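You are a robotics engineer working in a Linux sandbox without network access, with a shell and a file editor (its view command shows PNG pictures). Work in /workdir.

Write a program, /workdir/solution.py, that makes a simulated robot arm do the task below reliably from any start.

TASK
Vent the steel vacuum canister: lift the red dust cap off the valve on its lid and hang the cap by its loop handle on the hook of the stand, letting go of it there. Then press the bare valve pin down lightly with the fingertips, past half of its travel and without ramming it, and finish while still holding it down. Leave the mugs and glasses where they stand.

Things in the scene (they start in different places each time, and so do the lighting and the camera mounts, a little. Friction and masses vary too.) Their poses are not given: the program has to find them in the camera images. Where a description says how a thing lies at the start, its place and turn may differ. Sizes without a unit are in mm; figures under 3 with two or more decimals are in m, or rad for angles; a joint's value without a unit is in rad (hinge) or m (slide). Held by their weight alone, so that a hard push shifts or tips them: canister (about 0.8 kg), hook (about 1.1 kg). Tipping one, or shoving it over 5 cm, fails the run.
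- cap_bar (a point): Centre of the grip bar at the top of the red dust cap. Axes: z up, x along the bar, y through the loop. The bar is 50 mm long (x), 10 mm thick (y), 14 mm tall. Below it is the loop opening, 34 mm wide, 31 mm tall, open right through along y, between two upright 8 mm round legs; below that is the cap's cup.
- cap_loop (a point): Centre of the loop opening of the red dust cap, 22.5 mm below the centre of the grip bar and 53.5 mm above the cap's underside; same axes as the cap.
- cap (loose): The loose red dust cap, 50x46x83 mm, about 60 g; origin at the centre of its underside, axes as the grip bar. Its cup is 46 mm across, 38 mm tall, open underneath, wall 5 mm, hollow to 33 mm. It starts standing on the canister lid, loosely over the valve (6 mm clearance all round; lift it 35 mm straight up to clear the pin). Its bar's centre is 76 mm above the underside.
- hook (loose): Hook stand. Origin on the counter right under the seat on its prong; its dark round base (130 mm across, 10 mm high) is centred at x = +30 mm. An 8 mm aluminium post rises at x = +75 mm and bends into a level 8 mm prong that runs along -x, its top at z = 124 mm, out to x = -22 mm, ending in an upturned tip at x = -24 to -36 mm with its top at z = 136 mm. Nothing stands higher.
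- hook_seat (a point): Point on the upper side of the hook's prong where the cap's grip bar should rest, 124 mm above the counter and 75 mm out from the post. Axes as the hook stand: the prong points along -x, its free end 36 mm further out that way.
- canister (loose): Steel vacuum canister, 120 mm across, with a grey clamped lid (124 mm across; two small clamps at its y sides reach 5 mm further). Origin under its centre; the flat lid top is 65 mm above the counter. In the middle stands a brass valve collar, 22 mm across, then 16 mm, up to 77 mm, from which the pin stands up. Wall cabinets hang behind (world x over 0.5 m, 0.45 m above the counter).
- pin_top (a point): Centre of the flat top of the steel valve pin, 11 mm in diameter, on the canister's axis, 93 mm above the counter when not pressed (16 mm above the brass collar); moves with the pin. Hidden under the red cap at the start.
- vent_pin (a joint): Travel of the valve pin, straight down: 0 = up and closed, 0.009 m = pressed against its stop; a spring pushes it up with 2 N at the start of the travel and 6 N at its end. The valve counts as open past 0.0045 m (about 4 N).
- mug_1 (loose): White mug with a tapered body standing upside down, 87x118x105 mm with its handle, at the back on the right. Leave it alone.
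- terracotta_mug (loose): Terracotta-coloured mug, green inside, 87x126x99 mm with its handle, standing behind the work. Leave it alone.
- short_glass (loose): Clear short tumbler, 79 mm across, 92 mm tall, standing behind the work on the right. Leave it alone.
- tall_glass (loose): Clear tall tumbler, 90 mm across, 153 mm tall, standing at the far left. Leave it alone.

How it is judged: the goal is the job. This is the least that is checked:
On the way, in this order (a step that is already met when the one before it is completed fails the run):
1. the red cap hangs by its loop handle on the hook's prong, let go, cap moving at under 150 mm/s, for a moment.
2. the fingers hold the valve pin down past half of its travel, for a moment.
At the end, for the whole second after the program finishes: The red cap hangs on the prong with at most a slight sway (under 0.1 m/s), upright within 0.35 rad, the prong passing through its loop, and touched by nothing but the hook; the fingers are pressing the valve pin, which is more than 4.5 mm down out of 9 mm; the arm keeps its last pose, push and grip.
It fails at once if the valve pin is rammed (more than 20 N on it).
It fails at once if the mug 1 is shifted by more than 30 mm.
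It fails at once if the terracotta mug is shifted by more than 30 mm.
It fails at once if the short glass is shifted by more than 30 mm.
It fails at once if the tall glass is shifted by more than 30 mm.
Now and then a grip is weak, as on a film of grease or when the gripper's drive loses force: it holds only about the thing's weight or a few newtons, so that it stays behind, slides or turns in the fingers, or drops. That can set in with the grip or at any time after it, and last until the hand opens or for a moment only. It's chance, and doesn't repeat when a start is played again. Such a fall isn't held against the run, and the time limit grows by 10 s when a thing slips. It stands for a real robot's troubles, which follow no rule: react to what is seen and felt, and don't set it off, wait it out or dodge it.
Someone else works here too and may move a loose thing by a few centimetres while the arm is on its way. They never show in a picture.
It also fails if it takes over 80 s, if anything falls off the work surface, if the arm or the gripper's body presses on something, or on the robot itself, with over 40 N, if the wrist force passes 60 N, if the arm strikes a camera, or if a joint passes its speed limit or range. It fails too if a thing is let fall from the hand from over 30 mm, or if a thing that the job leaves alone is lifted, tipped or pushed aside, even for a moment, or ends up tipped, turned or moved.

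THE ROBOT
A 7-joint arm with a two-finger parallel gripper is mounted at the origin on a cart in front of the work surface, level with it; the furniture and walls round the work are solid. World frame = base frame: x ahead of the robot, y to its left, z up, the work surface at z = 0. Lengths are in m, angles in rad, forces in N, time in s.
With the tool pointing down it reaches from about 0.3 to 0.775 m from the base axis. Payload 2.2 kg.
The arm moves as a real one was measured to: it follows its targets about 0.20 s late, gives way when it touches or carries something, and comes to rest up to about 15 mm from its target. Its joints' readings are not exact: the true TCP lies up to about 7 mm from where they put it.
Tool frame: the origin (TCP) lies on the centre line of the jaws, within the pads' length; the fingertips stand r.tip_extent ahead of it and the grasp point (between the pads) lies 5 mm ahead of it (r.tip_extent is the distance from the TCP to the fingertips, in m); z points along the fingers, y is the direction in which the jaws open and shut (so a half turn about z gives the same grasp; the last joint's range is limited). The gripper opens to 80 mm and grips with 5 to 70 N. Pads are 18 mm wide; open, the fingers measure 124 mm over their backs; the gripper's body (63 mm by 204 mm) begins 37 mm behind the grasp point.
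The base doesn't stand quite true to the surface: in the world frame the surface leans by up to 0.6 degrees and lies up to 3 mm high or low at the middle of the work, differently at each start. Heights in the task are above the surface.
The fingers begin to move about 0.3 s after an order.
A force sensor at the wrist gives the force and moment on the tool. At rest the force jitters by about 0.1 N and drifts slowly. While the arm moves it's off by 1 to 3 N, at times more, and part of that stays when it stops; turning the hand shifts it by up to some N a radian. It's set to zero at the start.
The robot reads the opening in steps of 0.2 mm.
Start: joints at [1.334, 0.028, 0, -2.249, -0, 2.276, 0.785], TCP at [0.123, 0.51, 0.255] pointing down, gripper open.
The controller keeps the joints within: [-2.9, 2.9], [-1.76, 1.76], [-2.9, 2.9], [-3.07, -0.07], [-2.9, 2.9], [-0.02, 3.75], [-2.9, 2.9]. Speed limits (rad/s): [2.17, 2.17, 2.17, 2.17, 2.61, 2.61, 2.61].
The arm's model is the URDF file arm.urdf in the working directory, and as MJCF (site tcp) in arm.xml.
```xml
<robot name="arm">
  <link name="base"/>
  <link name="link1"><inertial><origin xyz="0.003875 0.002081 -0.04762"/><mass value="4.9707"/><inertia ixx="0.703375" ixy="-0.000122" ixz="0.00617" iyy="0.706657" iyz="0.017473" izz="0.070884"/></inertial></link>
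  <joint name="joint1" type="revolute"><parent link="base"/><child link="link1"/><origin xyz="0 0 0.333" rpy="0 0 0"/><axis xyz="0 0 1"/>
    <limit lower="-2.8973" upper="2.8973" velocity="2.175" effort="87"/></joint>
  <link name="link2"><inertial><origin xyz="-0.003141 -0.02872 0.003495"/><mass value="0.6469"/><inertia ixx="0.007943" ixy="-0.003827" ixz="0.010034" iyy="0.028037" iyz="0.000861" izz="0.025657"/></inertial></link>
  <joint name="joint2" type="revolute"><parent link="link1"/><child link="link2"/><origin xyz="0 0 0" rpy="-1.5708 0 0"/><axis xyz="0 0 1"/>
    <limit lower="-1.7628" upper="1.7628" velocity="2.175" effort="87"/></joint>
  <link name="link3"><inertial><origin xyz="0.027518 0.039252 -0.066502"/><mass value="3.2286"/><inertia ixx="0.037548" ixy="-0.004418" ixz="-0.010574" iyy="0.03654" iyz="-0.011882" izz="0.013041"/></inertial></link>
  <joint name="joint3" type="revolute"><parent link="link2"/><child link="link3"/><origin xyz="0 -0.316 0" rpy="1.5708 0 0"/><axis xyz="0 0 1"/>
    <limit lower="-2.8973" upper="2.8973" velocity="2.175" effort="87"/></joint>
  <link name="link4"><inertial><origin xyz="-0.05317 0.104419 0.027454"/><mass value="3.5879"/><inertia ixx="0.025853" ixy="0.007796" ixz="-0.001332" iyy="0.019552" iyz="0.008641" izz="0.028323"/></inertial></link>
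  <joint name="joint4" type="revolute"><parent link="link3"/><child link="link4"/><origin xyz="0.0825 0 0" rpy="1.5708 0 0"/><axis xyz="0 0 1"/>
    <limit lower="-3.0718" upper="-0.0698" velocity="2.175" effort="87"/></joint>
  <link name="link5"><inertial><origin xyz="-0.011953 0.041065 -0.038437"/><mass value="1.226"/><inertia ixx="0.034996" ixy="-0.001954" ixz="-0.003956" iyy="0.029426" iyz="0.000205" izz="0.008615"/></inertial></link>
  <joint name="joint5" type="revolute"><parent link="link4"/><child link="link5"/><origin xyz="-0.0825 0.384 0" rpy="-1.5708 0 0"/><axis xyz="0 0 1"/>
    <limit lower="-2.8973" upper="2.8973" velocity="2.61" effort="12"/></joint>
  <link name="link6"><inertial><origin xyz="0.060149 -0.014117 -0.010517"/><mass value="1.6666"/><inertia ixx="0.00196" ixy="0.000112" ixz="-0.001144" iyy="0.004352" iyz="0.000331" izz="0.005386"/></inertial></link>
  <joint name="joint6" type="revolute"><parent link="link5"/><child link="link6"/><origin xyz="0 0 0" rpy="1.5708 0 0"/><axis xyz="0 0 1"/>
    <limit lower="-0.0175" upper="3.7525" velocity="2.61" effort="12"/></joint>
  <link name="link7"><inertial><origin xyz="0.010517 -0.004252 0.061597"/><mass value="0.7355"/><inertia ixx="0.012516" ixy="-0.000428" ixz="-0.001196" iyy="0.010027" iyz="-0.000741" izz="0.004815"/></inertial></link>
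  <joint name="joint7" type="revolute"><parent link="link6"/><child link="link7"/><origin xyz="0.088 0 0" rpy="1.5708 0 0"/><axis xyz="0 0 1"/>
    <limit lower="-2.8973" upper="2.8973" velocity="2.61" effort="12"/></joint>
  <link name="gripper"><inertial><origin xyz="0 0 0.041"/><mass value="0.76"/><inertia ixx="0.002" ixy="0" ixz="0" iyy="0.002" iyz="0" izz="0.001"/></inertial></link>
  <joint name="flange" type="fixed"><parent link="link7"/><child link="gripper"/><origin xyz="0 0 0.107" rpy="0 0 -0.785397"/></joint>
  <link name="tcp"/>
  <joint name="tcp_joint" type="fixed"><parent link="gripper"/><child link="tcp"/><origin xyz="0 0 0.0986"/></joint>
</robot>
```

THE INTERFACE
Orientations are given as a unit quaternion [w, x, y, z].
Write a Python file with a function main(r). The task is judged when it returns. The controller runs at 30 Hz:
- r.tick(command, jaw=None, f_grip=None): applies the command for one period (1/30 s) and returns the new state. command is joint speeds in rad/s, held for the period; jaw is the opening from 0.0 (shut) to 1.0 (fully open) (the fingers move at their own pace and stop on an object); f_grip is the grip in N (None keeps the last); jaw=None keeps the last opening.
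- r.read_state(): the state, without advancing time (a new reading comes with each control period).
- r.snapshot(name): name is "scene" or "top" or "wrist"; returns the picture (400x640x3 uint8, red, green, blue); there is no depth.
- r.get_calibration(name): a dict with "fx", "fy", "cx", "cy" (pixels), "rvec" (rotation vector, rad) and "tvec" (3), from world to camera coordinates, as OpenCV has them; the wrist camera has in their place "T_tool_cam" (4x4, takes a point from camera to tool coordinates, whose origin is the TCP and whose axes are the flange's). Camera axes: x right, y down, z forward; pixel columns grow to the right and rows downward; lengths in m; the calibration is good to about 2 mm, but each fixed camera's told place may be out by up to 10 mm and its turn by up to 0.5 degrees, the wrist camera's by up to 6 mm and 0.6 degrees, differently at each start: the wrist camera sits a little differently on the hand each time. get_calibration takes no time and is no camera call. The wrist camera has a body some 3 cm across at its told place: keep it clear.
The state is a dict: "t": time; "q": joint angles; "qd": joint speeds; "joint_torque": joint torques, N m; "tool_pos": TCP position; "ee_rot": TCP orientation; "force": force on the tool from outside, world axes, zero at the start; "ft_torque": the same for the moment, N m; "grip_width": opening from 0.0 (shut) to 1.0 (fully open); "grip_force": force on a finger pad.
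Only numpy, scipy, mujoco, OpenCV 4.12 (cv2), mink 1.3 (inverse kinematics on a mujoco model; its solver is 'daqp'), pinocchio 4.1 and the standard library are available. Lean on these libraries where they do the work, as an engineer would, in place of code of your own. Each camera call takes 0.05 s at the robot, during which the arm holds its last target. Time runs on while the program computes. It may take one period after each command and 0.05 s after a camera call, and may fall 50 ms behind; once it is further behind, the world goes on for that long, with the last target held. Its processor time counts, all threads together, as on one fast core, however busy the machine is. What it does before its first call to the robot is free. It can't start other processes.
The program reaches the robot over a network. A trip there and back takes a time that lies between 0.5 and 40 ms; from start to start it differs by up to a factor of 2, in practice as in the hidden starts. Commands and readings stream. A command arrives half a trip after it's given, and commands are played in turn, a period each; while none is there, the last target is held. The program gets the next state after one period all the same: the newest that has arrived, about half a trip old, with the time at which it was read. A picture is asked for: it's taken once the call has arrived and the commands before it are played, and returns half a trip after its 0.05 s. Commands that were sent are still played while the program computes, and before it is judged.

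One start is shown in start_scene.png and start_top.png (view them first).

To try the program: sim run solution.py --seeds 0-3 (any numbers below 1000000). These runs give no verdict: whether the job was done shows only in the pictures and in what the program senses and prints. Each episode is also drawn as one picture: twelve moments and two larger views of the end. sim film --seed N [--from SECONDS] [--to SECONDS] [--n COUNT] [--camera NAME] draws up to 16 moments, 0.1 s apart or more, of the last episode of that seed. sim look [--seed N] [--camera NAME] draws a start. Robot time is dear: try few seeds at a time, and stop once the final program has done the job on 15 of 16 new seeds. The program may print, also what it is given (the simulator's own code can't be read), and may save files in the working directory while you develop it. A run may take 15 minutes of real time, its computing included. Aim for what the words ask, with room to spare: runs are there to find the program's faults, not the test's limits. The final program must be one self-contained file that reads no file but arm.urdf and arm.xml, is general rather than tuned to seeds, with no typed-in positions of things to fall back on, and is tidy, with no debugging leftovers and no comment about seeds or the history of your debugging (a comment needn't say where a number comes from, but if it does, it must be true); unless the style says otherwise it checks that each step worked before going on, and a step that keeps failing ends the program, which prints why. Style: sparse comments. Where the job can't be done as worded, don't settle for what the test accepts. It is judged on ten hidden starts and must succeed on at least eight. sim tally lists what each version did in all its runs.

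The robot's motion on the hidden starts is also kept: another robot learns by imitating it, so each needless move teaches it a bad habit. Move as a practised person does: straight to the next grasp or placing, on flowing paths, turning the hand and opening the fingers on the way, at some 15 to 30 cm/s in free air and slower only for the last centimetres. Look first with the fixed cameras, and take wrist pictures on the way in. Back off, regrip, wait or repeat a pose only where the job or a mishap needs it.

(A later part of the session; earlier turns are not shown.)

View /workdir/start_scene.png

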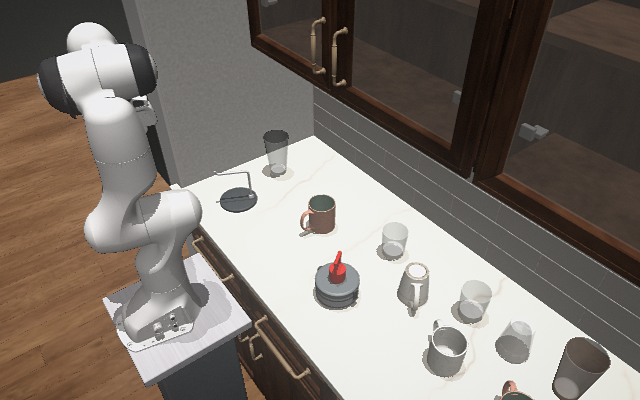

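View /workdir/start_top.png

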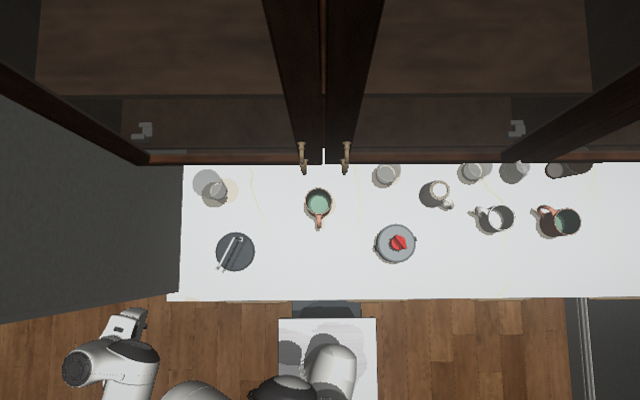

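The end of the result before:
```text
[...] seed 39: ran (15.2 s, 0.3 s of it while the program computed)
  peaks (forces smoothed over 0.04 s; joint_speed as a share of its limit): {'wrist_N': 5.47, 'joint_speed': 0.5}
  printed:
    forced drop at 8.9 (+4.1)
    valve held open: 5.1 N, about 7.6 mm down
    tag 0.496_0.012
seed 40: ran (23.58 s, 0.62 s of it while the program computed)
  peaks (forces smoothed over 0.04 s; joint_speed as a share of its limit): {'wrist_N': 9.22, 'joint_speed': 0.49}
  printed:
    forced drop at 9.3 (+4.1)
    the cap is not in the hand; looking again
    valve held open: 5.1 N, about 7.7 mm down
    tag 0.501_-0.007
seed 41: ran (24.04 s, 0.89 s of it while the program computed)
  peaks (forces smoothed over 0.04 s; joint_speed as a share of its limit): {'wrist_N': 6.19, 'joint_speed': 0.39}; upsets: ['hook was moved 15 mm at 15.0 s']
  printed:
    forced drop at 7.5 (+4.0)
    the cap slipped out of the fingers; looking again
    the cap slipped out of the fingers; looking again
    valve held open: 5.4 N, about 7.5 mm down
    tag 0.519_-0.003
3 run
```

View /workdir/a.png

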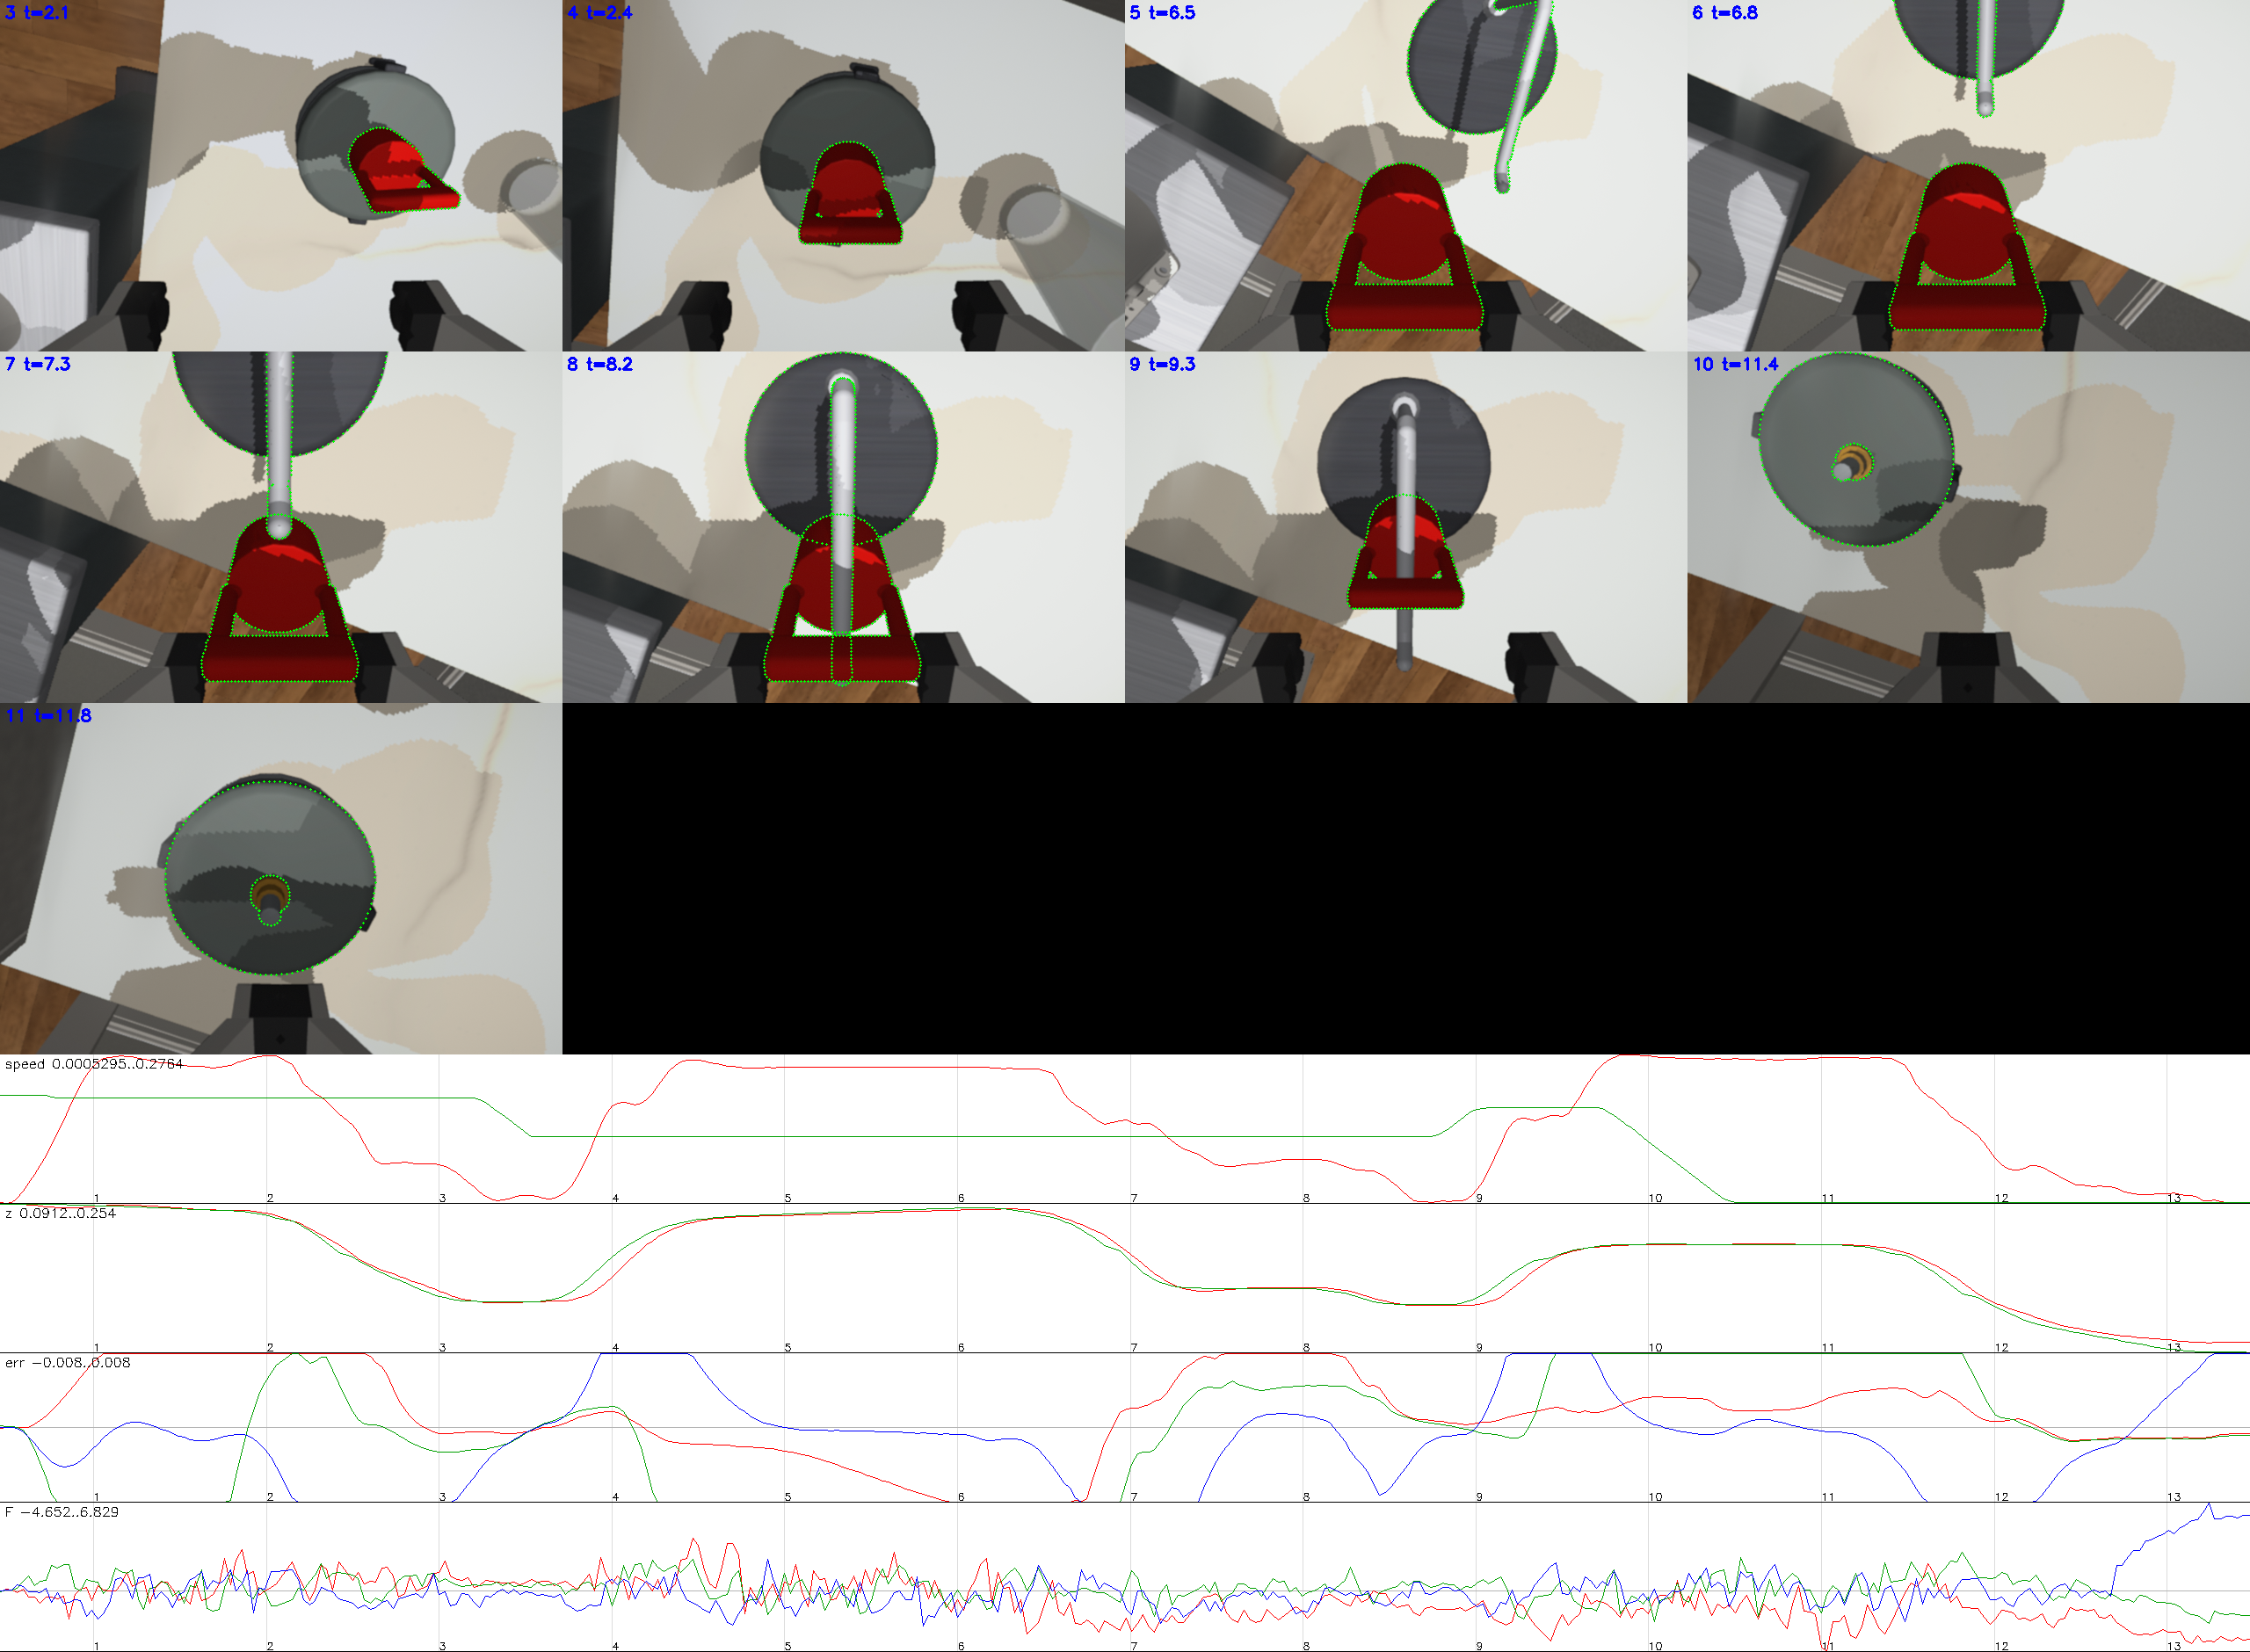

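```bash
cd /workdir; python an.py 0.519_-0.003 0.501_-0.007 | cut -c1-120 | awk '{k=$1" "$4; if(c[k]++<1||$1~/d\//)print}'
```

View /workdir/a.png

View /workdir/b.png

```text
d/r0.519_-0.003.pkl
3 wrist 2.02 CAP [343.3 276.4  62. ] [-0.1 -0.   5.5] fit 0.88 tcp [252. 280. 246.] w 77.9
4 wrist 2.38 CAP [340.9 275.4  64.2] [-0.2 -0.1  5.6] fit 0.81 tcp [326. 281. 216.] w 77.9
5 wrist 5.00 CAP [342.9 276.6  66.6] [-1.7 -0.8  6. ] fit 0.97 tcp [342. 255. 218.] w 19.4
6 wrist 5.34 CAP [342.7 276.9  66.6] [-1.7 -0.8  6. ] fit 0.97 tcp [342. 255. 218.] w 52.7
7 wrist 5.80 CAP [343.  276.   67.3] [-1.7 -0.8  5.8] fit 1.00 tcp [341. 265. 212.] w 77.9
11 wrist 10.57 CAP [341.6 272.1  66.3] [-1.7 -0.2  5. ] fit 1.00 tcp [333. 273. 240.] w 77.9
12 wrist 11.26 CAP [341.7 272.3  66.8] [-1.7 -0.3  4.8] fit 1.00 tcp [333. 275. 239.] w 77.9
13 wrist 11.58 CAP [342.1 272.3  67.5] [-1.7 -0.4  4.7] fit 0.97 tcp [338. 275. 223.] w 77.9
14 wrist 15.50 CAP [-0.9  0.4 82.8] [127.8 126.4  -0.3] fit 0.97 tcp [ 315. -243.  250.] w 49.3
14 wrist 15.50 HOOK [ 391.6 -333.3    4.1] [-0.2 -0.   6.9] fit 0.70 tcp [ 315. -243.  250.] w 49.3
15 wrist 15.92 CAP [-0.9  0.4 82.8] [127.9 126.2  -0.4] fit 0.96 tcp [ 304. -323.  224.] w 49.3
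15 wrist 15.92 HOOK [ 389.6 -332.1    8.7] [-0.1  0.   8. ] fit 0.52 tcp [ 304. -323.  224.] w 49.3
16 wrist 16.38 CAP [-0.8  0.4 82.8] [127.9 126.3  -0.5] fit 0.93 tcp [ 316. -337.  166.] w 49.3
16 wrist 16.38 HOOK [ 388.8 -333.4    7.4] [-1.1 -0.1  6.2] fit 0.88 tcp [ 316. -337.  166.] w 49.3
17 wrist 17.23 CAP [-0.7  0.4 82.7] [128.  126.1  -0.5] fit 0.93 tcp [ 380. -332.  163.] w 49.3
17 wrist 17.23 HOOK [ 388.8 -334.2    8. ] [-1.4  0.1  7.3] fit 0.98 tcp [ 380. -332.  163.] w 49.3
18 wrist 18.41 CAP [ 391.  -333.7   59.8] [ -1.6  -1.  -82.7] fit 0.92 tcp [ 396. -331.  179.] w 71.3
19 wrist 20.50 CANISTER [3.39e+02 2.77e+02 2.00e-01] [-0.1 -0.1  0. ] fit 0.83 tcp [348. 186. 206.] w 0.4
20 wrist 20.95 CANISTER [340.1 277.7   2.5] [-0.2 -0.  -0. ] fit 0.77 tcp [340. 270. 166.] w 0.4
d/r0.501_-0.007.pkl
5 wrist 7.88 HOOK [340.3 288.    3.7] [ -0.3   0.  -11. ] fit 0.75 tcp [278. 228. 248.] w 49.3
6 wrist 8.30 HOOK [339.7 287.9   1.8] [  0.    0.1 -10.6] fit 0.92 tcp [252. 298. 219.] w 49.3
7 wrist 8.76 HOOK [340.2 287.1   3. ] [  0.2   0.  -10.7] fit 0.94 tcp [262. 300. 154.] w 49.3
8 wrist 9.61 CAP [-0.6 -0.3 73.3] [124.4 126.1   3.7] fit 0.04 tcp [327. 289. 152.] w 50.1
12 wrist 12.32 HOOK [340.3 287.9   3.1] [  0.3  -0.  -11.1] fit 0.99 tcp [308. 295. 256.] w 77.9
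18 wrist 16.97 HOOK [345.2 279.1   4. ] [ 0.4  0.3 -6. ] fit 0.91 tcp [336. 280. 155.] w 49.3
19 wrist 18.16 CAP [348.2 279.1  56.7] [ 1.4 -0.  83.5] fit 0.88 tcp [354. 278. 173.] w 71.3
21 wrist 20.53 CANISTER [ 379.3 -272.8    5.1] [-0.1  0.2  0. ] fit 0.80 tcp [ 381. -267.  167.] w 0.4
```

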